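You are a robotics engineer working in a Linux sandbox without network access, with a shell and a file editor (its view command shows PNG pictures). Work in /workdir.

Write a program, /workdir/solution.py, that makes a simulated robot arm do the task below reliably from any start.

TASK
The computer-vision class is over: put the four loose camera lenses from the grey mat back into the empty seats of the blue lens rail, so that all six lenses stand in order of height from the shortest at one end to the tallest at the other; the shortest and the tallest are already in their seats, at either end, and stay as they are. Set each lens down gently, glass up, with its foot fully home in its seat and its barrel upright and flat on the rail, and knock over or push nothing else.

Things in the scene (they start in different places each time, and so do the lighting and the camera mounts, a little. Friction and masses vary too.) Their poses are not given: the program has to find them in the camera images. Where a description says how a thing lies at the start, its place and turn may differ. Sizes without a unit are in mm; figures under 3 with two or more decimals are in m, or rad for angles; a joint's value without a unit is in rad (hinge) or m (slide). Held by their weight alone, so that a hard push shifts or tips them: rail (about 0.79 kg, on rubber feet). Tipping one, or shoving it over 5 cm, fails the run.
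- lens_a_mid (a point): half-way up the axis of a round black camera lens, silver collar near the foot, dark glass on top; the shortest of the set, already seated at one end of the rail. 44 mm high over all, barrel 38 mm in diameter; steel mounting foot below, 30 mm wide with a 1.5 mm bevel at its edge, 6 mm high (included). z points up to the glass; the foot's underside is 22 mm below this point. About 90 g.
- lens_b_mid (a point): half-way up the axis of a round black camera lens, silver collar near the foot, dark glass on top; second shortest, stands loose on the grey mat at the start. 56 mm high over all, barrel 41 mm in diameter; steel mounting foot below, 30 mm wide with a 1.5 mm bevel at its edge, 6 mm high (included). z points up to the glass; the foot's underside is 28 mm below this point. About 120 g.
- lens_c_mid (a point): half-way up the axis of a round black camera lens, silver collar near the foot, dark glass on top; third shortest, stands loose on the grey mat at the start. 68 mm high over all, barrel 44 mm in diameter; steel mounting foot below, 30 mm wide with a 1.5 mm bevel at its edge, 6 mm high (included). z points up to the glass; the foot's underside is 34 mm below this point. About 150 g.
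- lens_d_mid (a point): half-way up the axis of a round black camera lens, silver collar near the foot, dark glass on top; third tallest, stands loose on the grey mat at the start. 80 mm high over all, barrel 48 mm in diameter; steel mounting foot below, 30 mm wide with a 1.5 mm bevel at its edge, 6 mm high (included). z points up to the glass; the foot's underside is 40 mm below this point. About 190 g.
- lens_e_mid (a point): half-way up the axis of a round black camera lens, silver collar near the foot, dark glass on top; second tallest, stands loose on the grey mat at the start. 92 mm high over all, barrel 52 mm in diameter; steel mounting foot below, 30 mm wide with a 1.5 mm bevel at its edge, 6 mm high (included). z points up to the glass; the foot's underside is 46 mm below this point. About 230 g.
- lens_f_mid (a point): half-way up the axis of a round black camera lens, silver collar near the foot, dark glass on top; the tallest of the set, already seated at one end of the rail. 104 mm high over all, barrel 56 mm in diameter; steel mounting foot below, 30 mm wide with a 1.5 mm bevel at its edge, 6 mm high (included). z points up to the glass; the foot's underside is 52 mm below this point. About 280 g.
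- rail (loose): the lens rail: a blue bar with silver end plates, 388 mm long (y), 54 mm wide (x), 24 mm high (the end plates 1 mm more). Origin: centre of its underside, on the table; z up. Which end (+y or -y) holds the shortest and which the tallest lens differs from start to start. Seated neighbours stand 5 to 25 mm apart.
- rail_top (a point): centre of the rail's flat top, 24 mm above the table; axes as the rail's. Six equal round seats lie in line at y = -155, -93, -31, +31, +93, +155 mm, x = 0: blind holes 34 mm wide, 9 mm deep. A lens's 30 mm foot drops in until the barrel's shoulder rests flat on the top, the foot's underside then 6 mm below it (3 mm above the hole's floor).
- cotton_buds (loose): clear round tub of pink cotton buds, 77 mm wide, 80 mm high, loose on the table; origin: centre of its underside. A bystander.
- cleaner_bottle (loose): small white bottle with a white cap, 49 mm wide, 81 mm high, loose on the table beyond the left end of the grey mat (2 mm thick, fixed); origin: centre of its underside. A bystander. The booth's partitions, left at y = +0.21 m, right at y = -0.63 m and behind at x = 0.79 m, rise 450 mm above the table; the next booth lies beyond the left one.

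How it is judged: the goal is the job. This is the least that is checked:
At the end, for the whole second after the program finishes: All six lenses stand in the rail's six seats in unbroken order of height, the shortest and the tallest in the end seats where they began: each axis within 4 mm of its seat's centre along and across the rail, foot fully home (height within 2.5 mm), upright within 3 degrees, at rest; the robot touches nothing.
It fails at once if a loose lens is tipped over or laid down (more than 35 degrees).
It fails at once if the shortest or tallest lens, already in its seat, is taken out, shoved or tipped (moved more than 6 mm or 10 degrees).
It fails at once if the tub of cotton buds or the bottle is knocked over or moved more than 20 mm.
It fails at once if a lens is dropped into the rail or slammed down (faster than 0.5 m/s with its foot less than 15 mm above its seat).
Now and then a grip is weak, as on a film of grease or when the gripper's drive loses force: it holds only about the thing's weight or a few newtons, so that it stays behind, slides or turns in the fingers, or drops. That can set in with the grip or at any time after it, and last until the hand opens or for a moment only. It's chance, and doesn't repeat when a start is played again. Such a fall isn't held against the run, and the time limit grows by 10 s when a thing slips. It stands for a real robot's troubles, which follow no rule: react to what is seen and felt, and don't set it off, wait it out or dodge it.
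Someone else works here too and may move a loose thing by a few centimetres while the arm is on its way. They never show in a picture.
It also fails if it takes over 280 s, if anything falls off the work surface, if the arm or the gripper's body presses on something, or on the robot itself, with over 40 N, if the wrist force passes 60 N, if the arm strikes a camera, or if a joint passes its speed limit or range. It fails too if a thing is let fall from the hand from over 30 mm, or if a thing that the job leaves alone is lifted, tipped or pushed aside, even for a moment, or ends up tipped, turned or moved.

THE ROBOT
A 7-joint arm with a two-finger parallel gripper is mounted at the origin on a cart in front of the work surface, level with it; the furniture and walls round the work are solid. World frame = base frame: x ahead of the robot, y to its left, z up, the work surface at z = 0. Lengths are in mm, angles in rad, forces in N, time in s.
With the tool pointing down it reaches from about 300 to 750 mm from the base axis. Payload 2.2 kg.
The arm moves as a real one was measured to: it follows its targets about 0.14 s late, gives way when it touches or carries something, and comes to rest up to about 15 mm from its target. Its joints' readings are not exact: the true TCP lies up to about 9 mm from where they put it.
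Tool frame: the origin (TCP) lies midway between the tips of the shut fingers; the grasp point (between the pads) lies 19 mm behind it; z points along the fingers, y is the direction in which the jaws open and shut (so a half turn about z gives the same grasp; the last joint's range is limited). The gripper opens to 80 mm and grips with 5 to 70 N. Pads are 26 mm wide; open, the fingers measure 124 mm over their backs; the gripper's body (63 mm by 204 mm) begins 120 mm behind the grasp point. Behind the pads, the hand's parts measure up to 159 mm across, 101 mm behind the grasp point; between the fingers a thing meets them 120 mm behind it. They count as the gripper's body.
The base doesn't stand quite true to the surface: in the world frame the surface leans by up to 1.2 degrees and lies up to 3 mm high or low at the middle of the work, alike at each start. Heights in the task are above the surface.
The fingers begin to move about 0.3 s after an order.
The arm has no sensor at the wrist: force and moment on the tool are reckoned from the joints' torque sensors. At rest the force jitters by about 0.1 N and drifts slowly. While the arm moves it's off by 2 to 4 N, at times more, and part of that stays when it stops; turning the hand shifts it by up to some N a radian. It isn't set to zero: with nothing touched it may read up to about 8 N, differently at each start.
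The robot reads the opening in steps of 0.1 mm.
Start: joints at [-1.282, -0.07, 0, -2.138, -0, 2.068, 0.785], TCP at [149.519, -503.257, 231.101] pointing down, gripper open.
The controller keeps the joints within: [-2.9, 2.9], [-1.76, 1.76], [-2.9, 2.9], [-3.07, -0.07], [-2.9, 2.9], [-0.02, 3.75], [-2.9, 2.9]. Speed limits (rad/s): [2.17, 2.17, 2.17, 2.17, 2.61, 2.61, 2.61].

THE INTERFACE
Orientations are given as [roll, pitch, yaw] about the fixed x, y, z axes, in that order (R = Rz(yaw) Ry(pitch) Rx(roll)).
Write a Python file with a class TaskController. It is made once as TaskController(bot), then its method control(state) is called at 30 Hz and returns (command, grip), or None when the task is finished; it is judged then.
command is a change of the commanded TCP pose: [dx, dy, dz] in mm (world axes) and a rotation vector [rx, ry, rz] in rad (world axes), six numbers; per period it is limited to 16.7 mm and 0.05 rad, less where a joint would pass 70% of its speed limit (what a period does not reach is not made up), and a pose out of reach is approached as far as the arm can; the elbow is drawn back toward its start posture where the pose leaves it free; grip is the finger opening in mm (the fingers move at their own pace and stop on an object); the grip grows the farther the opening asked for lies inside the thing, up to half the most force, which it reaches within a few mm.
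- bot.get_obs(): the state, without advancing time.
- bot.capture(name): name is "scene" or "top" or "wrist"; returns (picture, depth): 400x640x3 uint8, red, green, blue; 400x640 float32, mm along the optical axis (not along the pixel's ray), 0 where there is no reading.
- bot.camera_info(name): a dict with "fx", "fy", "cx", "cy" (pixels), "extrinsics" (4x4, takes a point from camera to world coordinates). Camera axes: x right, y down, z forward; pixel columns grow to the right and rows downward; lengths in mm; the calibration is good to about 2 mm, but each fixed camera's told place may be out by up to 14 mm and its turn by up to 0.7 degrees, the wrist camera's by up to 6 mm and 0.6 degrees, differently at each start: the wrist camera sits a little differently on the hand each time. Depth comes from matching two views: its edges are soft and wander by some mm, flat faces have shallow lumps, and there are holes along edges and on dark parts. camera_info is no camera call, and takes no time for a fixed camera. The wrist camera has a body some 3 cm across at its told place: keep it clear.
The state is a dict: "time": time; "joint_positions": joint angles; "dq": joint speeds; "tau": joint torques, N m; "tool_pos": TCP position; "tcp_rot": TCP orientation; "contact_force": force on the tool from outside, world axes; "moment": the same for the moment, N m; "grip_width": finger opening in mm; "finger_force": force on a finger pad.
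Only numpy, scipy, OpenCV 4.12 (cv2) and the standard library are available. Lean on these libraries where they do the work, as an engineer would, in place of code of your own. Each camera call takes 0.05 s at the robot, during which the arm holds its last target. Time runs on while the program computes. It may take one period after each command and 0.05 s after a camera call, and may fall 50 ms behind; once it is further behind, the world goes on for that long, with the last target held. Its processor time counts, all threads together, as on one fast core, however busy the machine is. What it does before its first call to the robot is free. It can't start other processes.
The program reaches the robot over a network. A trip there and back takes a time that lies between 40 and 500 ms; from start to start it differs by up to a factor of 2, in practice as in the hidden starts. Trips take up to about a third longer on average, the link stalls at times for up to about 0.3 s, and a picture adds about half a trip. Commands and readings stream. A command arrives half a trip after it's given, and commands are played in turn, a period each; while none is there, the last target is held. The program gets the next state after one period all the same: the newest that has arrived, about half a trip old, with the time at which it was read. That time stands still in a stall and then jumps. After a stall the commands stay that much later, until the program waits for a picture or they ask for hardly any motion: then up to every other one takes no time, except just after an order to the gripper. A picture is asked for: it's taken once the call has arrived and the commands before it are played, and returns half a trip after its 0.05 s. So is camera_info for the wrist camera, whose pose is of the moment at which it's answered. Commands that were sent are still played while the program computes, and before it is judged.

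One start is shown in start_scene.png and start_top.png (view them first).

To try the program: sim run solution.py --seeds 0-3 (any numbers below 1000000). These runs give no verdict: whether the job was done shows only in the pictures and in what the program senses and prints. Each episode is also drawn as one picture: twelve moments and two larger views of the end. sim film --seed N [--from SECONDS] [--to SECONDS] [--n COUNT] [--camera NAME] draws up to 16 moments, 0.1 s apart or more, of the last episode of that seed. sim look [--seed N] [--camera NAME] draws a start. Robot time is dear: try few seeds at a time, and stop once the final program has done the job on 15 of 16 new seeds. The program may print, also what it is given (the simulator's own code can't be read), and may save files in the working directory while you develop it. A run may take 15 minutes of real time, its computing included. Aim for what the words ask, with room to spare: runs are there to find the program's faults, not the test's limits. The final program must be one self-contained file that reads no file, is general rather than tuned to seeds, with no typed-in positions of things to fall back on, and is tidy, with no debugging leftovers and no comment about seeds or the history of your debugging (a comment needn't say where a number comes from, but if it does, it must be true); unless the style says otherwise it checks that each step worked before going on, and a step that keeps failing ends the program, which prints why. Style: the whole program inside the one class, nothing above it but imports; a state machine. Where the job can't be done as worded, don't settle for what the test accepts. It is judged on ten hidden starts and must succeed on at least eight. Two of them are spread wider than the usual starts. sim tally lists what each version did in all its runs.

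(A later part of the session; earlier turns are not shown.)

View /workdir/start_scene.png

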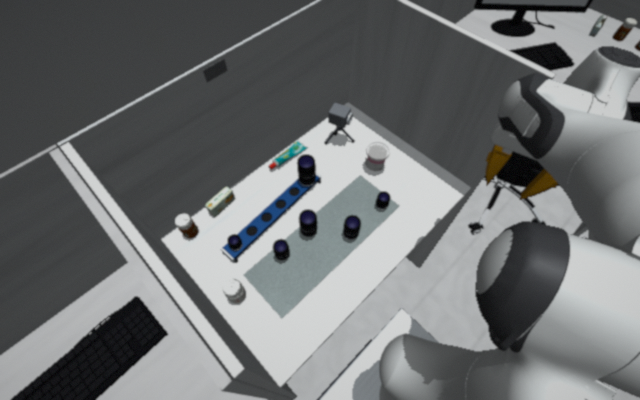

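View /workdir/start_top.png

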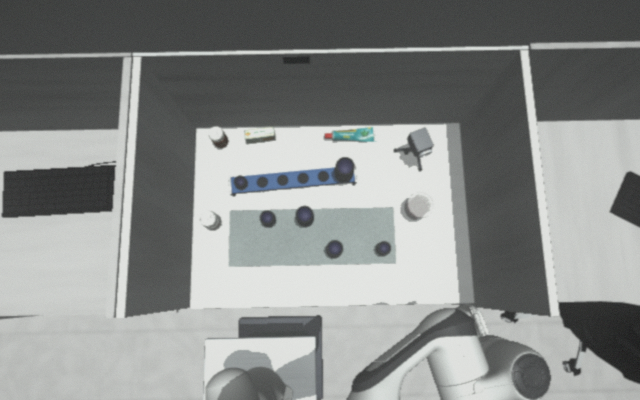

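```bash
cd /workdir; cat > solution.py <<'E'
import cv2
import numpy as np
from scipy.optimize import least_squares
from scipy.spatial.transform import Rotation


class TaskController:
    """Puts the four loose lenses into the rail, tallest first.

    A state machine: each state is a generator that yields one command a period
    and returns the name of the next state. The top camera tells where to look;
    all measuring is done with the wrist camera, in a frame levelled on the work
    surface. Lenses and their seats are numbered 0 (shortest) to 5 (tallest).
    Lengths are in mm.
    """

    # The things.
    NAMES = "abcdef"
    HEIGHT = np.array([44.0, 56.0, 68.0, 80.0, 92.0, 104.0])
    RADIUS = np.array([38.0, 41.0, 44.0, 48.0, 52.0, 56.0]) / 2
    GLASS_RADIUS = 0.76 * RADIUS
    GLASS_RECESS = 2.5
    FOOT = 6.0
    MAT = 2.0
    RAIL_TOP = 24.0
    SEAT_ALONG = 62.0 * (np.arange(6) - 2.5)
    SEAT_RADIUS = 17.0
    SEAT_DEPTH = 9.0
    WALL_LEFT, WALL_RIGHT, WALL_BACK = 210.0, -630.0, 790.0

    # The robot.
    RATE = 30
    OPEN = 80.0
    PAD_HALF_WIDTH = 13.0
    DITHER = np.array([7.0, 4.5, 7.0])
    DITHER_PERIODS = 8

    # The plan.
    UP = np.array([0.0, 0.0, 1.0])
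    SCAN_Z = 230.0
    TRAVEL_Z = 165.0
    CARRY_Z = 38.0
    SIDE_GAP = 12.0
    TIME_LIMIT = 280.0
    MAX_FAILURES = 4

    def __init__(self, bot):
        self.bot = bot
        self.state = bot.get_obs()
        self.level = Rotation.identity()    # turns the surface frame into the world frame
        self.origin = np.zeros(3)
        self.mount = None                   # wrist camera in the tool frame
        self.wrist = None                   # its intrinsics
        self.sent_pos, self.sent_rot = self.pose()
        self.goal_pos, self.goal_rot = self.pose()
        self.bias = np.zeros(6)             # what must be added to a goal for the arm to get there
        self.grip = self.OPEN

        self.spots = None                   # lenses as the top camera saw them
        self.blobs = None                   # everything else it saw: x, y, radius, height
        self.bystanders = np.zeros((0, 4))
        self.lenses = {}                    # number -> centre of its top, axis
        self.rail_centre = None
        self.rail_axis = None               # points from seat 0 to seat 5
        self.marks = {}                     # seated lens -> its top, relative to its seat
        self.view = None
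        self.current = None                 # the lens being worked on
        self.grasp_yaw = None
        self.held = None                    # that lens in the tool frame
        self.slipped = False
        self.failures = {}
        self.reason = ""
        self.steps = self.run()

    def control(self, state):
        self.state = state
        command = next(self.steps, None)
        return None if command is None else (command, self.grip)

    # ------------------------------------------------------------------ states

    def run(self):
        states = {
            "survey": self.survey, "scan": self.scan, "choose": self.choose,
            "approach": self.approach, "descend": self.descend, "grasp": self.grasp,
            "lift": self.lift, "carry": self.carry, "align": self.align,
            "seat": self.seat, "release": self.release, "set_down": self.set_down,
            "inspect": self.inspect, "give_up": self.give_up,
        }
        name = "survey"
        while name != "done":
            name = yield from states[name]()

    def retry(self, why, then):
        """Counts a failure; returns the state to go on with."""
        key = (self.current, why)
        self.failures[key] = self.failures.get(key, 0) + 1
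        what = why if self.current is None else f"lens {self.NAMES[self.current]}: {why}"
        print(f"{self.state['time']:.0f} s: {what}")
        if self.failures[key] < self.MAX_FAILURES:
            return then
        self.reason = f"{what} ({self.MAX_FAILURES} times)"
        return "give_up"

    def survey(self):
        """Finds roughly where things stand, and calibrates the wrist camera."""
        self.spots, self.blobs = self.find_blobs()
        if len(self.spots) < 4:
            yield from self.pause(0.3)
            return self.retry("the top camera shows too few lenses", "survey")
        self.wrist = self.bot.camera_info("wrist")
        pos, rot = self.pose()
        told = np.asarray(self.wrist["extrinsics"])
        self.mount = (rot.inv().apply(told[:3, 3] - pos), rot.inv() * Rotation.from_matrix(told[:3, :3]))
        middle = (self.spots.min(axis=0) + self.spots.max(axis=0)) / 2
        yield from self.move([middle[0], middle[1] - 30, self.SCAN_Z], self.down(np.pi / 2), 300)
        view = yield from self.picture()
        shift = self.fingertip_error(view)
        if shift is None:
            return self.retry("the wrist camera does not show the fingertips", "survey")
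        self.mount = (self.mount[0] - shift, self.mount[1])
        self.level_frame(self.fit_surface(view["cloud"][view["valid"]] - view["rot"].apply(shift)))
        return "scan"

    def scan(self):
        """Passes over the work with the wrist camera to place every lens and the rail."""
        yield from self.rise()
        low, high = self.spots.min(axis=0), self.spots.max(axis=0)
        stagger = 35.0 * self.failures.get((self.current, "a lens is not to be seen standing"), 0)
        first, last = low[1] - 15 - stagger, high[1] - 65
        self.lenses = {}
        for y in np.linspace(last, first, int(np.ceil((last - first) / 130)) + 1):
            yield from self.move([(low[0] + high[0]) / 2, y, self.SCAN_Z], self.down(np.pi / 2), 250, settle=False)
            view = yield from self.picture()
            self.note_lenses(self.find_lenses(view))
        if len(self.lenses) < 6:
            return self.retry("a lens is not to be seen standing", "scan")
        ends = [self.lenses[k]["top"] - self.UP * (self.HEIGHT[k] - self.FOOT) for k in (0, 5)]
        span = (ends[1] - ends[0]) * [1, 1, 0]
        if abs(np.linalg.norm(span) - np.ptp(self.SEAT_ALONG)) > 12:
            return self.retry("the end lenses are not a rail's length apart", "scan")
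        self.rail_centre = (ends[0] + ends[1]) / 2
        self.rail_axis = span / np.linalg.norm(span)
        self.marks = {k: self.lenses[k]["top"] - self.seat_pos(k) for k in range(6) if self.is_seated(k)}
        if not len(self.bystanders):
            self.place_bystanders()
        return "choose"

    def choose(self):
        """Takes the tallest lens that is still loose, and has a close look at its seat."""
        loose = [k for k in range(1, 5) if k not in self.marks]
        if not loose:
            return "inspect"
        self.current = k = loose[-1]
        seen = yield from self.look_at_rail((self.seat_pos(k) + self.seat_pos(k + 1)) / 2)
        if k + 1 not in self.marks:
            return self.retry("its taller neighbour is not home", "choose" if k < 4 else "scan")
        if not seen:
            return self.retry("the rail is not where it was", "scan")
        return "choose" if k in self.marks else "approach"

    def approach(self):
        """Goes above the lens and picks the turn of the hand that leaves most room."""
        k = self.current
        yield from self.rise()
        expected = self.lenses[k]["top"]
        yaw, _ = self.best_grasp_yaw(self.obstacles())
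        yield from self.move([expected[0], expected[1], self.TRAVEL_Z], self.down(yaw), 250)
        yield from self.look()
        if k not in self.view["lenses"]:
            yield from self.move(self.goal_pos + [0, -40, 65], self.down(np.pi / 2), 200, settle=False)
            yield from self.look()
            return self.retry("not where it was", "approach" if k in self.view["lenses"] else "scan")
        self.grasp_yaw, room = self.best_grasp_yaw(np.vstack([self.obstacles(), self.clutter(self.view)]))
        if room < 2:
            return self.retry("no room for the fingers", "approach")
        return "descend"

    def descend(self):
        """Lowers the open fingers around the lens, looking again before and after."""
        k = self.current
        rot = self.down(self.grasp_yaw)
        planned = self.grasp_pos()
        self.grip = self.opening()
        if np.linalg.norm((planned - self.goal_pos)[:2]) > 8 or (rot * self.goal_rot.inv()).magnitude() > 0.1:
            yield from self.move([planned[0], planned[1], self.TRAVEL_Z], rot, 150, settle=False)
        for above, tolerance in ((True, 4.0), (False, 1.5)):
            for _ in range(4):
                target = self.grasp_pos()
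                if above:
                    target[2] = self.lenses[k]["top"][2] + 15
                if not (yield from self.move(target, rot, 120 if above else 70, stop=self.force_guard())):
                    return self.retry("the hand met something on its way down", "approach")
                yield from self.look()
                if k not in self.view["lenses"] or np.linalg.norm((self.grasp_pos() - planned)[:2]) > 10:
                    return self.retry("it has been moved", "approach")
                miss = rot.inv().apply(self.grasp_pos() - self.view["pos"])
                if abs(miss[1]) < tolerance and abs(miss[0]) < tolerance + 1.5 and (above or abs(miss[2]) < 4):
                    break
            else:
                return self.retry("the hand does not settle around it", "approach")
        return "grasp"

    def grasp(self):
        """Closes the fingers and notes how the lens sits between them."""
        k = self.current
        standing = self.lenses[k]
        self.grip = 2 * self.RADIUS[k] - 14
        yield from self.wait_for(lambda: self.state["finger_force"] > 25, 2.2)
        yield from self.look(learn=False)
        seen = self.view["lenses"].get(k)
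        if seen is None or not self.grip_is_firm():
            yield from self.open_hand()
            return self.retry("the grip is not firm", "descend" if seen else "approach")
        to_tool = self.view["rot"].inv()
        axis = seen["axis"]
        if standing["axis"][2] > np.cos(0.05) and abs(self.foot_of(k)[2] - self.MAT) < 5:
            axis = self.fit_surface(self.view["cloud"][self.view["valid"]])[1]
        self.held = self.in_hand(seen, to_tool.apply(axis))
        self.slipped = False
        return "lift"

    def lift(self):
        """Raises the lens just enough to pass over the rail."""
        foot = self.held_foot()
        foot[2] = self.CARRY_Z
        self.bias[2] += 2.0
        yield from self.move(*self.hand_for(foot, self.grasp_yaw), 60, stop=self.grip_guard())
        yield from self.look()
        return self.after_slip() or "carry"

    def carry(self):
        """Takes the lens low and slowly round the others to just above its seat."""
        route = self.plan_route()
        if route is None:
            return self.retry("no clear way to its seat", "set_down")
        planned_for = self.obstacles()
        for foot, yaw in route:
            arrived = yield from self.move(*self.hand_for(foot, yaw), 130, stop=self.grip_guard())
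            yield from self.look(learn=arrived)
            trouble = self.after_slip()
            if trouble:
                return trouble
            if not arrived or np.abs(self.obstacles() - planned_for)[:, :2].max() > 10:
                return self.retry("something changed on the way", "carry")
        return "align"

    def align(self):
        """Brings the foot over the middle of the seat, a few mm above the rail."""
        k = self.current
        for attempt in range(6):
            yield from self.move(*self.hand_for(self.seat_pos(k) + 6 * self.UP, self.rail_yaw()), 40)
            yield from self.look()
            trouble = self.after_slip()
            if trouble:
                return trouble
            miss = self.held_foot() - self.seat_pos(k)
            if self.view["rail"] and np.linalg.norm(miss[:2]) < 0.9 + 0.25 * attempt and miss[2] < 11:
                return "seat"
        return self.retry("the foot does not come over the seat", "align")

    def seat(self):
        """Lowers the foot into the seat and presses lightly until it is seen to be home."""
        k = self.current
        for press in (5.0, 10.0):
            target = self.goal_pos.copy()
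            drop = self.held_foot()[2] - (self.seat_pos(k)[2] - self.FOOT)
            target[2] = self.view["pos"][2] - drop - press
            yield from self.move(target, self.goal_rot, 20, shake=True, stop=self.force_guard())
            yield from self.look(learn=False)
            if k not in self.view["lenses"]:
                break
            if self.is_seated(k, within=3.5, high=1.8):
                return "release"
        trouble = self.after_slip()
        if trouble:
            return trouble
        yield from self.move(self.view["pos"] + 10 * self.UP, self.goal_rot, 30)
        yield from self.look()
        return self.after_slip() or self.retry("the foot did not go home", "align")

    def release(self):
        """Eases off, opens the fingers and checks from above how the lens stands."""
        k = self.current
        yield from self.move(self.view["pos"], self.goal_rot, 30, settle=False)
        if not (yield from self.open_hand()):
            return self.retry("the fingers do not open", "release")
        yield from self.rise()
        if self.is_seated(k):
            self.marks[k] = self.lenses[k]["top"] - self.seat_pos(k)
            return "choose"
        return "approach"

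    def set_down(self):
        """Stands a badly held lens upright on whatever is below it, to grasp it anew."""
        foot = self.held_foot()
        floor = self.support_height(foot)
        yaw = self.yaw_of(self.goal_rot)
        for z, speed in ((min(foot[2], floor + 8), 60), (floor - 4, 20)):
            yield from self.move(*self.hand_for([foot[0], foot[1], z], yaw), speed, stop=self.force_guard())
        yield from self.look(learn=False)
        return "give_up" if self.reason else "release"

    def inspect(self):
        """Looks along the whole rail once more."""
        self.current = None
        unseen = set(range(6))
        for k in sorted((0, 2, 4), key=lambda k: abs(self.seat_pos(k)[1] - self.goal_pos[1])):
            if {k, k + 1} & unseen:
                yield from self.look_at_rail((self.seat_pos(k) + self.seat_pos(k + 1)) / 2)
                unseen -= set(self.view["lenses"])
        if unseen or len(self.marks) < 6:
            return self.retry("not all lenses are seen to be home", "scan")
        print(f"{self.state['time']:.0f} s: all six lenses are home, in order of height")
        return "done"

    def give_up(self):
        """Leaves things standing and the hand clear, and says why."""
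        if self.held is not None:
            yield from self.set_down()
        yield from self.open_hand()
        yield from self.rise()
        print("Giving up:", self.reason)
        return "done"

    # -------------------------------------------------------- the lens in hand

    def in_hand(self, seen, axis):
        """The held lens in the tool frame. The flat pads centre it and square it to the jaws."""
        to_tool = self.view["rot"].inv()
        top = to_tool.apply(seen["top"] - self.view["pos"])
        axis = np.array([axis[0], 0.0, axis[2]]) / np.hypot(axis[0], axis[2])
        return {"top": top, "axis": axis, "seen_axis": to_tool.apply(seen["axis"]),
                "foot": top * [1, 0, 1] - axis * self.HEIGHT[self.current]}

    def after_slip(self):
        """Compares the last picture with how the lens was held; names a state if that calls for one."""
        k = self.current
        seen = self.view["lenses"].get(k)
        if seen is None or self.state["grip_width"] < 2 * self.RADIUS[k] - 9:
            if seen is None:
                self.lenses[k] = {"top": self.held_foot() * [1, 1, 0] + self.HEIGHT[k] * self.UP, "axis": self.UP}
            self.held = None
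            return self.retry("it has left the fingers", "release")
        now = self.in_hand(seen, self.held["axis"])
        shift = now["top"] - self.held["top"]
        turn = now["seen_axis"] - self.held["seen_axis"]
        turned = abs(shift[0]) > 0.9 or abs(turn[0]) > 0.04
        if turned or abs(shift[2]) > 2.0:
            self.held = self.in_hand(seen, self.held["axis"] + turn * turned)
        elif self.grip_is_firm():
            return None
        foot = self.held_foot()
        over_seat = np.linalg.norm((foot - self.seat_pos(k))[:2]) < 20
        if over_seat and foot[2] > self.seat_pos(k)[2] + 2 and abs(self.held["axis"][0]) < 0.15:
            print(f"{self.state['time']:.0f} s: lens {self.NAMES[k]}: held loosely above its seat, going on")
            return None
        return self.retry("it slips in the fingers", "set_down")

    def held_foot(self):
        pos, rot = self.pose()
        return pos + rot.apply(self.held["foot"])

    def hand_for(self, foot, yaw):
        """The tool pose that has the held lens upright with its foot at the given point."""
        lean = np.arctan2(self.held["axis"][0], -self.held["axis"][2])
        rot = self.down(yaw) * Rotation.from_rotvec([0, np.clip(lean, -0.6, 0.6), 0])
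        return np.asarray(foot) - rot.apply(self.held["foot"]), rot

    def grip_is_firm(self):
        width = self.state["grip_width"] - 2 * self.RADIUS[self.current]
        return self.state["finger_force"] > 15 and -6 < width < 3

    def grip_guard(self):
        """A test that fires when the grip changes from what it is now."""
        width, force = self.state["grip_width"], self.state["finger_force"]
        return lambda: abs(self.state["grip_width"] - width) > 0.8 or self.state["finger_force"] < 0.5 * force

    def opening(self):
        return min(self.OPEN, 2 * (self.RADIUS[self.current] + self.SIDE_GAP))

    def open_hand(self):
        self.held = None
        self.grip = self.OPEN if self.current is None else self.opening()
        return (yield from self.wait_for(lambda: self.state["grip_width"] > self.grip - 3, 3.0))

    # ------------------------------------------------------------------ motion

    def pose(self):
        """The TCP as the joints tell it, in the surface frame."""
        back = self.level.inv()
        return back.apply(self.state["tool_pos"] - self.origin), back * Rotation.from_euler("xyz", self.state["tcp_rot"])

    @staticmethod
    def down(yaw):
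        return Rotation.from_euler("xyz", [np.pi, 0.0, yaw])

    @staticmethod
    def yaw_of(rot):
        """The yaw within a half turn of the middle of the range in use."""
        x = rot.apply([1.0, 0.0, 0.0])
        return np.pi / 2 + np.arctan2(-x[0], x[1])

    def send(self, pos, rot):
        step = np.r_[self.level.apply(pos - self.sent_pos), self.level.apply((rot * self.sent_rot.inv()).as_rotvec())]
        self.sent_pos, self.sent_rot = pos, rot
        return step

    def move(self, pos, rot, speed, settle=True, shake=False, stop=None):
        """Glides to a pose in a straight line; False if `stop` cut it short.

        The joints stick within some mm of their targets. A small dither of the
        target frees them: as the move ends (settle), or all the way (shake).
        """
        self.goal_pos, self.goal_rot = np.array(pos, float), rot
        from_pos, from_rot = self.sent_pos, self.sent_rot
        way = self.goal_pos + self.bias[:3] - from_pos
        turn = (Rotation.from_rotvec(self.bias[3:]) * rot * from_rot.inv()).as_rotvec()
        seconds = max(np.pi / 2 * np.linalg.norm(way) / speed, np.pi / 2 * np.linalg.norm(turn) / 1.1,
                      0.3 + np.sqrt(np.linalg.norm(way)) / 20)
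        glide = int(np.ceil(seconds * self.RATE))
        fade = 16 if settle else 0
        dither_from = 0 if shake else max(0, glide - 20)
        for i in range(1, glide + fade + 1):
            share = (1 - np.cos(np.pi * min(i / glide, 1.0))) / 2
            point = from_pos + share * way
            if settle and i > dither_from:
                phase = 2 * np.pi * (i - dither_from) / self.DITHER_PERIODS
                size = min((i - dither_from) / 5, 1.0, (glide + fade - i) / fade)
                point = point + size * self.DITHER * [np.sin(phase), np.cos(phase), np.cos(phase)]
            yield self.send(point, Rotation.from_rotvec(share * turn) * from_rot)
            if stop is not None and stop():
                self.goal_pos = self.sent_pos - self.bias[:3]
                self.goal_rot = Rotation.from_rotvec(-self.bias[3:]) * self.sent_rot
                return False
        return True

    def rise(self):
        """Straight up until the fingertips clear everything on the table."""
        if self.goal_pos[2] < self.TRAVEL_Z - 10:
            yield from self.move([self.goal_pos[0], self.goal_pos[1], self.TRAVEL_Z], self.goal_rot, 170, settle=False)
        self.grip = self.OPEN

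    def pause(self, seconds):
        for _ in range(round(seconds * self.RATE)):
            yield np.zeros(6)

    def wait_for(self, condition, seconds):
        for _ in range(round(seconds * self.RATE)):
            yield np.zeros(6)
            if condition():
                return True
        return False

    def force_guard(self, limit=14.0):
        """A test that fires when the smoothed force on the tool has changed by more than the limit."""
        recent = [self.state["contact_force"]] * 4
        before = recent[0]

        def fired():
            recent[:] = recent[1:] + [self.state["contact_force"]]
            return np.linalg.norm(np.mean(recent, axis=0) - before) > limit
        return fired

    # ---------------------------------------------------------------- planning

    def seat_pos(self, k):
        return self.rail_centre + self.SEAT_ALONG[k] * self.rail_axis

    def rail_yaw(self):
        """The yaw that has the jaws across the rail."""
        return np.arctan2(self.rail_axis[1], self.rail_axis[0]) % np.pi

    def foot_of(self, k):
        lens = self.lenses[k]
        leaning = lens["axis"][2] < np.cos(0.05)
        return lens["top"] - self.HEIGHT[k] * (lens["axis"] if leaning else self.UP)

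    def is_seated(self, k, within=5.0, high=3.0):
        miss = self.lenses[k]["top"] - self.seat_pos(k) - self.UP * (self.HEIGHT[k] - self.FOOT)
        return np.linalg.norm(miss[:2]) < within and -5.0 < miss[2] < high

    def support_height(self, point):
        offset = point - self.rail_centre
        on_rail = abs(np.cross(self.rail_axis, offset)[2]) < 40 and abs(offset @ self.rail_axis) < 205
        return self.rail_centre[2] if on_rail else self.MAT

    def grasp_pos(self):
        """Where the TCP goes: pads above the lens's middle, tips well clear of the rail once it is seated."""
        k = self.current
        top, foot = self.lenses[k]["top"], self.foot_of(k)
        depth = min(45.0, self.HEIGHT[k] - 18.0)
        pads = top + (foot - top) * (depth - 19.0) / self.HEIGHT[k]
        return pads - 19.0 * self.UP

    def obstacles(self):
        """Upright cylinders (x, y, radius, top) for everything but the current lens."""
        lenses = [[*self.lenses[k]["top"][:2], self.RADIUS[k], self.lenses[k]["top"][2]]
                  for k in range(6) if k != self.current]
        rail = [[*(self.rail_centre + along * self.rail_axis)[:2], 31.0, self.RAIL_TOP]
                for along in np.linspace(-180, 180, 13)]
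        return np.vstack([lenses, rail, self.bystanders])

    def room(self, xy, yaw, tip_z, opening, obstacles, foot_z=None):
        """Sideways clearance of the hand, and of a held lens, at any number of places."""
        cos, sin = np.cos(yaw)[..., None], np.sin(yaw)[..., None]
        lowest = tip_z if foot_z is None else min(tip_z, foot_z)
        x, y, radius, top = obstacles[obstacles[:, 3] > lowest - 8].T
        dx, dy = x - xy[..., :1], y - xy[..., 1:]
        half_length = opening / 2 + np.clip(14 + 0.33 * (top - tip_z), 14, 42)
        across = np.abs(dx * cos + dy * sin) - self.PAD_HALF_WIDTH - 2
        along = np.abs(dx * sin - dy * cos) - half_length
        gap = np.where(top > tip_z - 8, np.hypot(np.maximum(across, 0), np.maximum(along, 0)), np.inf)
        if foot_z is not None:
            gap = np.minimum(gap, np.hypot(dx, dy) - self.RADIUS[self.current])
        body = np.maximum(102 * np.abs(cos) + 32 * np.abs(sin), 85 * np.abs(sin) + 45 * np.abs(cos))[..., 0]
        walls = np.minimum(self.WALL_LEFT - xy[..., 1], xy[..., 1] - self.WALL_RIGHT) - body
        return np.minimum((gap - radius).min(axis=-1, initial=np.inf), walls)

    def best_grasp_yaw(self, obstacles):
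        pos = self.grasp_pos()
        turns = np.radians(np.arange(-90, 91, 7.5))
        room = self.room(pos[:2], self.rail_yaw() + turns, pos[2], self.opening(), obstacles)
        best = np.argmax(np.minimum(room, 20) - 5 * np.abs(turns))
        return self.rail_yaw() + turns[best], room[best]

    def plan_route(self):
        """Waypoints (foot, yaw) to above the seat, at the lowest height that has a clear way."""
        k = self.current
        start, start_yaw, end_yaw = self.held_foot(), self.yaw_of(self.goal_rot), self.rail_yaw()
        obstacles = self.obstacles()
        gap = np.diff(self.SEAT_ALONG)[0] - self.RADIUS[k] - self.RADIUS[k + 1]
        entry = (self.seat_pos(k) - max(0.0, 21 - gap) * self.rail_axis)[:2]
        front = np.array([-np.sin(end_yaw), np.cos(end_yaw)])
        low, high = np.minimum(start[:2], entry), np.maximum(start[:2], entry)
        grid = np.meshgrid(np.arange(max(low[0] - 80, 330), high[0], 20), np.arange(low[1] - 80, high[1] + 81, 20))
        vias = np.vstack([start[:2], entry, np.reshape(grid, (2, -1)).T])
        paths = np.array([[start[:2], via, entry + back * front if back else via, entry]
                          for via in vias for back in (0, 35, 60)] * 2)
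        yaws = np.full(paths.shape[:2], end_yaw)
        yaws[:, 0] = yaws[len(paths) // 2:, 1] = start_yaw
        share = np.linspace(0, 1, 20)
        xy = paths[:, :-1, None] + share[:, None] * np.diff(paths, axis=1)[:, :, None]
        yaw = yaws[:, :-1, None] + share * np.diff(yaws, axis=1)[:, :, None]
        legs = np.linalg.norm(np.diff(paths, axis=1), axis=-1)
        moves = (legs > 1) | (np.abs(np.diff(yaws, axis=1)) > 0.05)
        cost = legs.sum(axis=1) + 60 * moves.sum(axis=1)
        for z in (self.CARRY_Z, 72.0, 84.0, 96.0, 110.0, 140.0):
            room = self.room(xy, yaw, z + self.held["foot"][2], 2 * self.RADIUS[k], obstacles, z)
            least = room.min(axis=(1, 2))
            clear = least >= max(min(14.0, room[0, 0, 0] - 1), 6.0)
            if clear.any():
                tight = np.maximum(30 - room, 0).mean(axis=2)
                penalty = 15 * np.maximum(24 - least, 0) + (tight * legs).sum(axis=1) / 10
                best = np.argmin(np.where(clear, cost + penalty, np.inf))
                route = [(np.r_[start[:2], z], start_yaw)] if start[2] < z - 8 else []
                for i in np.flatnonzero(moves[best]):
                    for part in np.linspace(0, 1, int(legs[best, i] // 200) + 2)[1:]:
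                        point = paths[best, i] + part * (paths[best, i + 1] - paths[best, i])
                        route.append((np.r_[point, z], yaws[best, i] + part * (yaws[best, i + 1] - yaws[best, i])))
                return route + [(np.r_[entry, self.CARRY_Z], end_yaw)] * (z > self.CARRY_Z)
        return None

    # ------------------------------------------------- keeping track of things

    def look(self, learn=True):
        """Takes a wrist picture and updates the lenses, the rail and, if asked, the arm's bias."""
        self.view = view = yield from self.picture()
        view["lenses"] = self.find_lenses(view)
        self.note_lenses(view["lenses"])
        view["rail"] = self.track_rail(self.find_seats(view), view)
        if learn:
            self.bias[:3] += 0.9 * (self.goal_pos - view["pos"])
            self.bias[3:] += 0.5 * (self.goal_rot * view["rot"].inv()).as_rotvec()
            self.bias = np.clip(self.bias, -np.repeat([15, 0.02], 3), np.repeat([15, 0.02], 3))

    def look_at_rail(self, point):
        """Looks down on a part of the rail and notes which of the lenses there are home."""
        yield from self.rise()
        yield from self.move([point[0], min(point[1] - 25, self.WALL_LEFT - 120), self.TRAVEL_Z + 10],
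                             self.down(self.rail_yaw()), 200)
        yield from self.look()
        for k, lens in self.view["lenses"].items():
            if not self.is_seated(k):
                self.marks.pop(k, None)
            elif self.view["rail"]:
                self.marks[k] = lens["top"] - self.seat_pos(k)
        return self.view["rail"]

    def note_lenses(self, found):
        self.lenses.update(found)

    def track_rail(self, seats, view):
        """Fits the rail to the empty seats and seated lenses in a picture; False if there are none."""
        pairs = [(seat, k, 1.0) for seat in seats for k in range(6) if k not in self.marks]
        pairs += [(lens["top"] - self.marks[k], k, 0.1) for k, lens in view["lenses"].items() if k in self.marks]
        if not pairs:
            return False
        points, numbers, trust = (np.array(column) for column in zip(*pairs))
        shifts = points - [self.seat_pos(k) for k in numbers]
        agree = np.linalg.norm(shifts[:, None] - shifts, axis=-1) < 12
        size = np.linalg.norm(shifts, axis=1)
        support = agree @ np.where(trust < 1, 1.5, 1.0)
        best = np.argmax(support - size / 60)
        if size[best] > (70 if support[best] >= 1.5 else 25):
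            return False
        points, along, trust = points[agree[best]], self.SEAT_ALONG[numbers[agree[best]]], trust[agree[best]]
        weight = trust / (1 + (np.linalg.norm((points - view["pos"])[:, :2], axis=1) / 80) ** 2) ** 2
        mean, mean_along = np.average(points, 0, weight), np.average(along, 0, weight)
        before = [self.seat_pos(k) for k in range(6)]
        if np.ptp(along) > 100 or (np.ptp(along) > 0 and size[best] > 8):
            axis = (trust * (along - np.average(along, 0, trust))) @ points * [1, 1, 0]
            self.rail_axis = axis / np.linalg.norm(axis)
        self.rail_centre = mean - mean_along * self.rail_axis
        for k in set(self.marks) - set(view["lenses"]):
            self.lenses[k]["top"] = self.lenses[k]["top"] + self.seat_pos(k) - before[k]
        return True

    def place_bystanders(self):
        """Moves the top camera's other things by as much as its lenses turned out to be off."""
        tops = np.array([lens["top"][:2] for lens in self.lenses.values()])
        offsets = tops - self.spots[:, None]
        nearest = np.linalg.norm(offsets, axis=-1).argmin(axis=1)
        shift = np.median(offsets[np.arange(len(self.spots)), nearest], axis=0)
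        blobs = self.blobs + [*shift, 4, 0]
        self.bystanders = blobs[np.linalg.norm(blobs[:, None, :2] - tops, axis=-1).min(axis=1) > 30]

    def level_frame(self, surface):
        """Makes the fitted surface the plane z = 0."""
        point, normal = surface
        tilt = Rotation.align_vectors([normal], [self.UP])[0]
        origin = point - tilt.apply(point * [1, 1, 0])
        self.sent_pos, self.sent_rot = tilt.inv().apply(self.sent_pos - origin), tilt.inv() * self.sent_rot
        self.origin = self.origin + self.level.apply(origin)
        self.level = self.level * tilt

    # -------------------------------------------------------------- perception

    def picture(self):
        """A wrist picture taken at rest, with its points in the surface frame."""
        yield from self.pause(0.2)
        image, depth = self.bot.capture("wrist")
        self.state = self.bot.get_obs()
        return self.make_view(image, depth)

    def make_view(self, image, depth):
        pos, rot = self.pose()
        eye, turn = pos + rot.apply(self.mount[0]), (rot * self.mount[1]).as_matrix()
        red, green, blue = cv2.split(cv2.GaussianBlur(image.astype(np.float32), (0, 0), 0.8))
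        near = cv2.dilate(((depth > 0) & (depth < 215)).astype(np.uint8), np.ones((15, 15), np.uint8)) > 0
        return {"pos": pos, "rot": rot, "eye": eye, "turn": turn, "valid": depth > 0,
                "cloud": self.to_cloud(depth, self.wrist, eye, turn),
                "purple": (blue - green - np.maximum(green - red, 0) * 2) / (blue + 8),
                "blue": (blue - red) / (blue + 8),
                "fingers": near & (red - blue > 0.3 * red + 6)}

    @staticmethod
    def to_cloud(depth, camera, eye, turn):
        rows, cols = np.indices(depth.shape, dtype=np.float32)
        rays = np.dstack([(cols - camera["cx"]) / camera["fx"], (rows - camera["cy"]) / camera["fy"], np.ones_like(depth)])
        return cv2.transform((rays * depth[..., None]).astype(np.float32), np.c_[turn, eye])

    @staticmethod
    def fit_plane(points, rounds=4):
        """Point and upward normal of the plane through most of the points."""
        keep = np.ones(len(points), bool)
        for _ in range(rounds):
            centre = points[keep].mean(axis=0, dtype=float)
            normal = np.linalg.eigh(np.cov(points[keep].T))[1][:, 0]
            error = np.abs((points - centre) @ normal)
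            keep = error < 3.5 * np.median(error[keep]) + 0.1
        return centre, normal * np.sign(normal[2])

    def fit_surface(self, points):
        """The table's plane, from points on the table and on the slightly higher mat."""
        points = points[np.abs(points[:, 2]) < 16][::11].astype(float)
        centre, normal = self.fit_plane(points)
        height = (points - centre) @ normal
        points = points[np.abs(height) < 4]
        basis = np.c_[points[:, :2] - centre[:2], np.ones(len(points))]
        plane = np.array([*(-normal[:2] / normal[2]), centre[2] - self.MAT / 2])
        for _ in range(30):
            on_mat = points[:, 2] - basis @ plane > self.MAT / 2
            plane = np.linalg.lstsq(basis, points[:, 2] - self.MAT * on_mat, rcond=None)[0]
        normal = np.array([-plane[0], -plane[1], 1.0])
        return np.array([centre[0], centre[1], plane[2]]), normal / np.linalg.norm(normal)

    def find_blobs(self):
        """From the top camera: where lenses seem to stand, and all tall things as cylinders."""
        image, depth = self.bot.capture("top")
        camera = self.bot.camera_info("top")
        told = np.asarray(camera["extrinsics"])
        cloud = self.to_cloud(depth, camera, told[:3, 3], told[:3, :3])
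        x, y, z = cv2.split(cloud)
        booth = (depth > 0) & (x > 300) & (x < self.WALL_BACK - 45) & (y > self.WALL_RIGHT + 45) & (y < self.WALL_LEFT - 40)
        centre, normal = self.fit_plane(cloud[booth & (np.abs(z) < 45)][::5], rounds=6)
        height = (cloud - centre) @ normal
        tall = (booth & (height > 42) & (height < 200)).astype(np.uint8)
        count, labels = cv2.connectedComponents(cv2.morphologyEx(tall, cv2.MORPH_OPEN, np.ones((3, 3), np.uint8)))
        red, green, blue = cv2.split(image.astype(np.float32))
        purple = (blue - green > 0.12 * blue + 3) & (green - red < 0.3 * (blue - red))
        spots, blobs = [], []
        for label in range(1, count):
            inside = labels == label
            if inside.sum() >= 25:
                middle, radius = cv2.minEnclosingCircle(cloud[inside][:, :2].copy())
                if purple[inside].sum() >= 12:
                    spots.append(middle)
                elif radius < 80:
                    blobs.append([*middle, radius, np.percentile(height[inside], 95) + 5])
        return np.reshape(spots, (-1, 2)), np.reshape(blobs, (-1, 4))

    def fingertip_error(self, view):
        """How far from their true place the camera's told pose puts the open fingertips."""
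        count, labels, stats, _ = cv2.connectedComponentsWithStats(view["fingers"].astype(np.uint8))
        if count < 3:
            return None
        rays = []
        for side, label in enumerate(sorted(np.argsort(stats[1:, cv2.CC_STAT_AREA])[-2:] + 1, key=lambda i: stats[i, 0])):
            row = stats[label, cv2.CC_STAT_TOP]
            cols = np.flatnonzero(labels[row + 4] == label)
            col = cols.min() - 0.5 if side else cols.max() + 0.5
            rays.append([(col - self.wrist["cx"]) / self.wrist["fx"], (row - 1 - self.wrist["cy"]) / self.wrist["fy"], 1])
        distance = self.state["grip_width"] / np.linalg.norm(np.subtract(*rays))
        error = self.mount[0] + self.mount[1].apply(distance * np.mean(rays, axis=0)) - [self.PAD_HALF_WIDTH, 0, 0]
        return error if np.linalg.norm(error) < 15 else None

    def sample_round(self, view, field, centre, axis, radii):
        """A picture's values along 72 spokes about a point, and the spokes' points."""
        angles = np.linspace(0, 2 * np.pi, 72, endpoint=False)
        spokes = Rotation.align_vectors([axis], [self.UP])[0].apply(np.c_[np.cos(angles), np.sin(angles), 0 * angles])
        points = centre + spokes[:, None] * radii[:, None]
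        local = ((points - view["eye"]) @ view["turn"]).astype(np.float32)
        cols = local[..., 0] / local[..., 2] * np.float32(self.wrist["fx"]) + np.float32(self.wrist["cx"])
        rows = local[..., 1] / local[..., 2] * np.float32(self.wrist["fy"]) + np.float32(self.wrist["cy"])
        return cv2.remap(field.astype(np.float32), cols, rows, cv2.INTER_LINEAR, borderValue=np.nan), points

    def fit_well(self, view, outline, centre, axis, depth):
        """Centre, radius and number of fitting points for the floor of a round recess.

        The floor shows only where the line of sight passes inside both the rim
        and the floor's own edge, `depth` further down.
        """
        frame = Rotation.align_vectors([axis], [self.UP])[0]
        rim = frame.inv().apply(outline - centre)[:, :2]
        eye = frame.inv().apply(view["eye"] - centre)
        floor = rim + (rim - eye[:2]) * depth / eye[2]

        def errors(circle):
            return np.maximum(np.hypot(*(rim - circle[:2]).T), np.hypot(*(floor - circle[:2]).T)) - circle[2]
        circle = least_squares(errors, [0, 0, np.median(np.hypot(*rim.T))], loss="soft_l1", f_scale=0.3).x
        circle = least_squares(errors, circle, loss="cauchy", f_scale=0.3).x
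        return centre + frame.apply([*circle[:2], 0]), circle[2], np.sum(np.abs(errors(circle)) < 0.8)

    def find_lenses(self, view):
        """The lenses whose glass shows, told apart by the size of the glass and by their height."""
        cloud, valid = view["cloud"], view["valid"]
        glass = ((view["purple"] > 0.1) & ~view["fingers"] & ~(valid & (cloud[..., 2] < 35))).astype(np.uint8)
        count, labels, stats, _ = cv2.connectedComponentsWithStats(cv2.morphologyEx(glass, cv2.MORPH_OPEN, np.ones((5, 5), np.uint8)))
        hidden = cv2.dilate(view["fingers"].astype(np.uint8), np.ones((5, 5), np.uint8)) > 0
        field = np.where(hidden, np.nan, view["purple"])
        radii = np.arange(5, 28, 0.2)
        found = {}
        for label in np.flatnonzero(stats[1:, cv2.CC_STAT_AREA] > 400) + 1:
            inside = (labels == label) & valid
            if inside.sum() < 200:
                continue
            centre, axis = self.fit_plane(cloud[inside])
            if axis[2] < 0.7:
                continue
            edge = np.median(view["purple"][inside]) / 2
            fitting = 0
            for _ in range(2):
                values, points = self.sample_round(view, field, centre + axis, axis, radii)
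                last = np.argmax(~(values > edge), axis=1)
                spokes = np.flatnonzero((last > 0) & np.isfinite(values[np.arange(len(last)), last]))
                if len(spokes) < 36:
                    fitting = 0
                    break
                top, radius, fitting = self.fit_well(view, points[spokes, last[spokes]], centre + axis, axis, self.GLASS_RECESS)
                disc = valid & (np.linalg.norm(cloud - top.astype(np.float32), axis=-1) < radius + 2) & ~hidden
                if disc.sum() < 200:
                    fitting = 0
                    break
                centre, axis = self.fit_plane(cloud[disc], rounds=2)
                centre = top + axis * ((centre - top) @ axis)
            if fitting < 40:
                continue
            top = centre + axis
            size_error = (radius - self.GLASS_RADIUS) / 0.3
            foot_z = top[2] - self.HEIGHT
            height_error = np.minimum(np.abs(foot_z - self.MAT), np.abs(foot_z - self.RAIL_TOP + self.FOOT)) / 2.5
            cost = size_error ** 2 + np.minimum(height_error, 2.5) ** 2
            if self.held is not None:
                grasped = np.linalg.norm((top - view["pos"])[:2]) < 25
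                cost = np.where((np.arange(6) == self.current) == grasped, size_error ** 2 if grasped else cost, np.inf)
            k = int(np.argmin(cost))
            if cost[k] < 20 and cost[k] < found.get(k, {"cost": np.inf})["cost"]:
                found[k] = {"top": top, "axis": axis, "cost": cost[k], "radius": radius, "fitting": fitting}
        return found

    def find_seats(self, view):
        """Centres of the empty seats in view, at the height of the rail's top."""
        cloud, valid = view["cloud"], view["valid"]
        height = cloud[..., 2] - self.rail_centre[2]
        rail = valid & (view["blue"] > 0.22) & (np.abs(height) < 6)
        floor = (valid & (view["blue"] < 0.15) & (np.abs(height + self.SEAT_DEPTH) < 5)).astype(np.uint8)
        count, labels, stats, _ = cv2.connectedComponentsWithStats(cv2.morphologyEx(
            cv2.morphologyEx(floor, cv2.MORPH_CLOSE, np.ones((3, 3), np.uint8)), cv2.MORPH_OPEN, np.ones((9, 9), np.uint8)))
        rail_points, rail_blue = cloud[rail], view["blue"][rail]
        radii = np.arange(4, 26, 0.2)
        seats = []
        for label in np.flatnonzero(stats[1:, cv2.CC_STAT_AREA] > 400) + 1:
            centre = cloud[(labels == label) & valid].mean(axis=0, dtype=float)
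            around = np.abs(np.linalg.norm(rail_points[:, :2] - centre[:2], axis=1) - 27) < 6
            if around.sum() < 200:
                continue
            centre[2] = np.median(rail_points[around, 2])
            values, points = self.sample_round(view, view["blue"], centre, self.UP, radii)
            first = np.argmax(values > np.median(rail_blue[around]) / 2, axis=1)
            spokes = np.flatnonzero(first > 0)
            if len(spokes) >= 40:
                centre, radius, fitting = self.fit_well(view, points[spokes, first[spokes]], centre, self.UP, self.SEAT_DEPTH)
                if fitting >= 40 and abs(radius - self.SEAT_RADIUS) < 1.5:
                    seats.append(centre)
        return seats

    def clutter(self, view):
        """Points on tall things other than lenses, as thin cylinders."""
        cloud = view["cloud"]
        tall = view["valid"] & (cloud[..., 2] > 35) & (cloud[..., 2] < view["pos"][2] - 25)
        tall &= cv2.dilate(view["fingers"].astype(np.uint8), np.ones((21, 21), np.uint8)) == 0
        points = cloud[cv2.erode(tall.astype(np.uint8), np.ones((3, 3), np.uint8)) > 0][::10]
        for k, lens in self.lenses.items():
            reach = self.RADIUS[k] + 10 + np.linalg.norm((lens["top"] - self.foot_of(k))[:2])
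            points = points[np.linalg.norm(points[:, :2] - lens["top"][:2], axis=1) > reach]
        return np.insert(points, 2, 3.0, axis=1)
E
cat > off.py <<'E'
import pickle,glob,numpy as np,time
from solution import *
np.set_printoptions(suppress=True,precision=2,linewidth=170)
log,pics=pickle.load(open(sorted(glob.glob('d/q*'))[0],'rb'))
class B:
    def get_obs(s): return pics[0][4]
    def capture(s,n): return s.d[:2]
    def camera_info(s,n): return s.d[2]
b=B();c=TaskController(b)
for f in sorted(glob.glob('d/p*')):
    b.d=pickle.load(open(f,'rb'))['top'];print(*c.find_blobs(),sep='\n')
p=pics[1];c.state=p[4];c.wrist=p[3];pos,rot=c.pose();told=p[3]['extrinsics']
c.mount=(rot.inv().apply(told[:3, 3] - pos), rot.inv() * Rotation.from_matrix(told[:3, :3]))
v=c.make_view(p[1],p[2]);e=c.fingertip_error(v);print(e);c.mount=(c.mount[0]-e,c.mount[1]);v=c.make_view(p[1],p[2])
s=c.fit_surface(v['cloud'][v['valid']]);print(s[0],np.degrees(s[1]));c.level_frame(s);c.rail_centre=np.array([0,0,24.])
for p in pics[1:]:
    if p[0] in('scene','top2'):continue
    c.state=p[4];t=time.time();v=c.make_view(p[1],p[2]);L=c.find_lenses(v);S=c.find_seats(v);t=time.time()-t
    s=c.fit_surface(v['cloud'][v['valid']]);print(p[0],round(t,2),s[0],np.degrees(s[1][:2]))
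    for k,l in L.items():print('   ',k,l['top'],np.degrees(l['axis'][:2]),round(l['radius'],2),round(l['radius']/c.RADIUS[k],3),l['fitting'],'tool',v['rot'].inv().apply(l['top']-v['pos']),np.degrees(v['rot'].inv().apply(l['axis'])[:2]))
    print('   ',*S)
E
OMP_NUM_THREADS=1 python3 off.py
```

```text
[[ 620.01   45.81]
 [ 589.83 -268.06]
 [ 458.55 -151.68]
 [ 449.61  -18.19]
 [ 435.65 -282.75]
 [ 429.02 -366.67]]
[[ 704.76 -473.56   42.98  140.57]
 [ 741.9   122.55   18.6    87.14]
 [ 527.79 -460.86   42.73   91.13]
 [ 486.36  146.14   26.27   91.09]]
[[ 663.28  -56.57]
 [ 625.16 -360.85]
 [ 492.03 -324.54]
 [ 445.08   48.97]
 [ 410.79 -164.3 ]
 [ 409.37 -298.86]]
[[ 741.03  120.08   20.7    87.7 ]
 [ 700.15 -479.72   41.85  139.42]
 [ 514.9  -456.49   40.88   89.98]
 [ 456.64  140.17   26.48   86.68]]
[[ 609.52 -200.23]
 [ 564.63  113.49]
 [ 478.33  -35.08]
 [ 483.27 -166.59]
 [ 421.65   35.48]
 [ 373.79 -255.9 ]]
[[ 729.02  143.05   23.58   85.93]
 [ 691.32 -460.53   44.66  140.29]
 [ 736.01   30.32   30.92   57.05]
 [ 584.52 -214.43   11.35  107.5 ]
 [ 550.99 -520.43   44.26   92.06]
 [ 476.42  164.5    24.71   88.41]]
[-0.62 -3.96 -9.38]
[ 483.22 -167.22   -8.61] [-0.45  0.04 57.29]
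over 0.16 [ 483.15 -167.47    0.04] [-0.   -0.01]
    0 [ 389.85 -281.2    57.36] [-2.1  -0.53] 14.63 0.77 72 tool [106.43  60.79 209.17] [-0.24  2.14]
    2 [ 493.24 -190.83   69.41] [0.52 1.  ] 16.21 0.737 72 tool [ 17.04 -43.56 198.21] [-1.73 -0.5 ]
    4 [495.38 -56.61  81.49] [-0.43  0.87] 19.49 0.749 55 tool [-117.29  -47.15  187.87] [-1.62  0.45]
    5 [434.32  12.35  93.36] [0.31 0.27] 21.36 0.763 54 tool [-187.06   13.17  176.94] [-1.01 -0.28]
    [ 609.88 -157.49   24.66] [601.58 -95.45  24.72]
rail200 0.11 [554.1  -38.9    0.73] [-0.09  0.06]
    3 [496.53 -56.78  81.73] [-0.67 -0.32] 18.46 0.769 72 tool [ 31.12  76.32 124.38] [-0.1   1.32]
    0 [577.82  88.08  62.78] [ 0.37 -0.72] 13.84 0.728 72 tool [-112.86   -6.51  143.43] [0.31 0.29]
    [ 611.15 -158.45   25.35] [602.87 -96.47  25.41] [594.4  -34.26  25.24] [585.99  27.35  25.4 ]
hover 0.1 [418.91  23.64   1.84] [-0.24 -0.2 ]
    3 [496.82 -53.85  83.  ] [-0.17 -0.27] 18.23 0.76 72 tool [ 84.22 -81.32  51.93] [-0.16  1.15]
    4 [436.1   15.18  95.21] [-0.09 -0.03] 20.38 0.784 72 tool [ 14.47 -21.12  41.28] [-0.41  1.08]
    0 [577.33  91.59  64.57] [0.91 0.05] 14.38 0.757 50 tool [ -60.24 -163.65   70.04] [-0.48  0.07]
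    [603.81 -93.89  26.46] [595.53 -31.36  26.62] [587.05  30.54  26.89]
hover2 0.08 [439.85   2.59   1.72] [-0.21 -0.15]
    3 [496.75 -54.19  82.93] [-0.08 -0.85] 18.14 0.756 72 tool [ 68.16 -59.92  44.87] [0.17 0.63]
    4 [436.15  14.31  95.14] [-0.5   0.43] 20.28 0.78 72 tool [ 0.43  1.81 34.07] [-1.1   1.08]
    [603.88 -93.55  26.26] [595.43 -31.61  26.47] [586.91  30.34  26.67]
down 0.09 [433.72 -26.32   1.99] [-0.2  -0.31]
    3 [496.37 -53.42  83.17] [-0.16 -0.46] 18.13 0.755 72 tool [ 65.28 -53.55 -38.49] [0.21 0.99]
    4 [435.6   14.92  95.44] [-0.38 -0.02] 20.59 0.792 71 tool [ -2.19   8.41 -49.56] [-0.23  1.21]
    [594.65 -30.71  26.83] [586.15  31.12  27.15]
closed 0.09 [431.75 -30.42   1.95] [-0.22 -0.27]
    3 [496.32 -53.42  83.17] [-0.3  -0.42] 18.09 0.754 72 tool [ 65.33 -53.37 -38.48] [0.17 1.09]
    4 [444.44  14.87  95.49] [-0.01 -0.2 ] 20.57 0.791 72 tool [ -2.24  -0.31 -49.77] [-0.06  0.81]
    [594.71 -30.71  26.82] [586.15  31.13  27.13]
lifted 0.1 [461.89 -10.77   1.69] [-0.23 -0.14]
    3 [496.84 -54.44  82.85] [ 0.04 -0.77] 18.09 0.754 72 tool [ 68.66 -54.8   56.09] [0.13 0.93]
    4 [445.28  16.   190.35] [ 0.03 -0.62] 20.52 0.789 72 tool [ -2.24  -0.44 -49.71] [-0.02  0.95]
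    [604.   -93.78  26.19] [595.49 -31.9   26.47] [586.93  29.97  26.79]
overrail 0.08 [587.38 -61.19   1.28] [-0.   -0.19]
    3 [496.67 -56.15  82.24] [-0.81  0.01] 18.52 0.771 72 tool [35.12 78.1  62.52] [-0.14  1.27]
    5 [576.51 -20.05 193.9 ] [-0.33  0.12] 20.56 0.734 72 tool [ -2.32  -0.36 -49.68] [-0.25  0.79]
    [602.78 -95.59  25.77] [594.24 -33.28  25.78]
overrail low 0.08 [614.98 -62.15   1.58] [ 0.   -0.35]
    3 [496.51 -55.57  82.55] [-0.55  0.22] 18.64 0.777 72 tool [33.33 78.56  0.75] [-0.19  1.95]
    5 [577.19 -21.   131.01] [0.5  0.07] 20.53 0.733 72 tool [ -2.32  -0.43 -49.67] [-0.06  0.91]
    [602.28 -94.81  25.97] [593.56 -32.51  26.12]
after 0.07 [457.77  -1.17   1.58] [-0.19 -0.13]
    3 [496.8  -54.59  82.84] [-0.03 -0.46] 18.09 0.754 72 tool [ 63.73 -49.82  66.02] [0.12 0.36]
    4 [446.44   9.54  94.97] [-0.48  0.47] 20.3 0.781 72 tool [-1.06 -0.15 54.54] [-0.81  0.79]
    [603.98 -93.98  26.14] [595.41 -32.03  26.42] [586.91  29.86  26.57]
shut 0.1 [471.58  -3.24   1.63] [-0.2  -0.14]
    3 [496.79 -54.53  82.84] [ 0.17 -0.33] 18.08 0.753 72 tool [ 63.65 -49.82  66.01] [-0.01  0.15]
    4 [446.43   9.41  95.08] [-0.32 -0.32] 20.15 0.775 43 tool [-0.96 -0.15 54.43] [-0.02  0.64]
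    0 [577.66  90.5   64.03] [1.13 0.84] 14.35 0.755 71 tool [ -80.31 -132.49   85.22] [-1.17 -0.82]
    [603.95 -93.93  26.21] [595.42 -32.04  26.39] [586.9   29.84  26.6 ]
```

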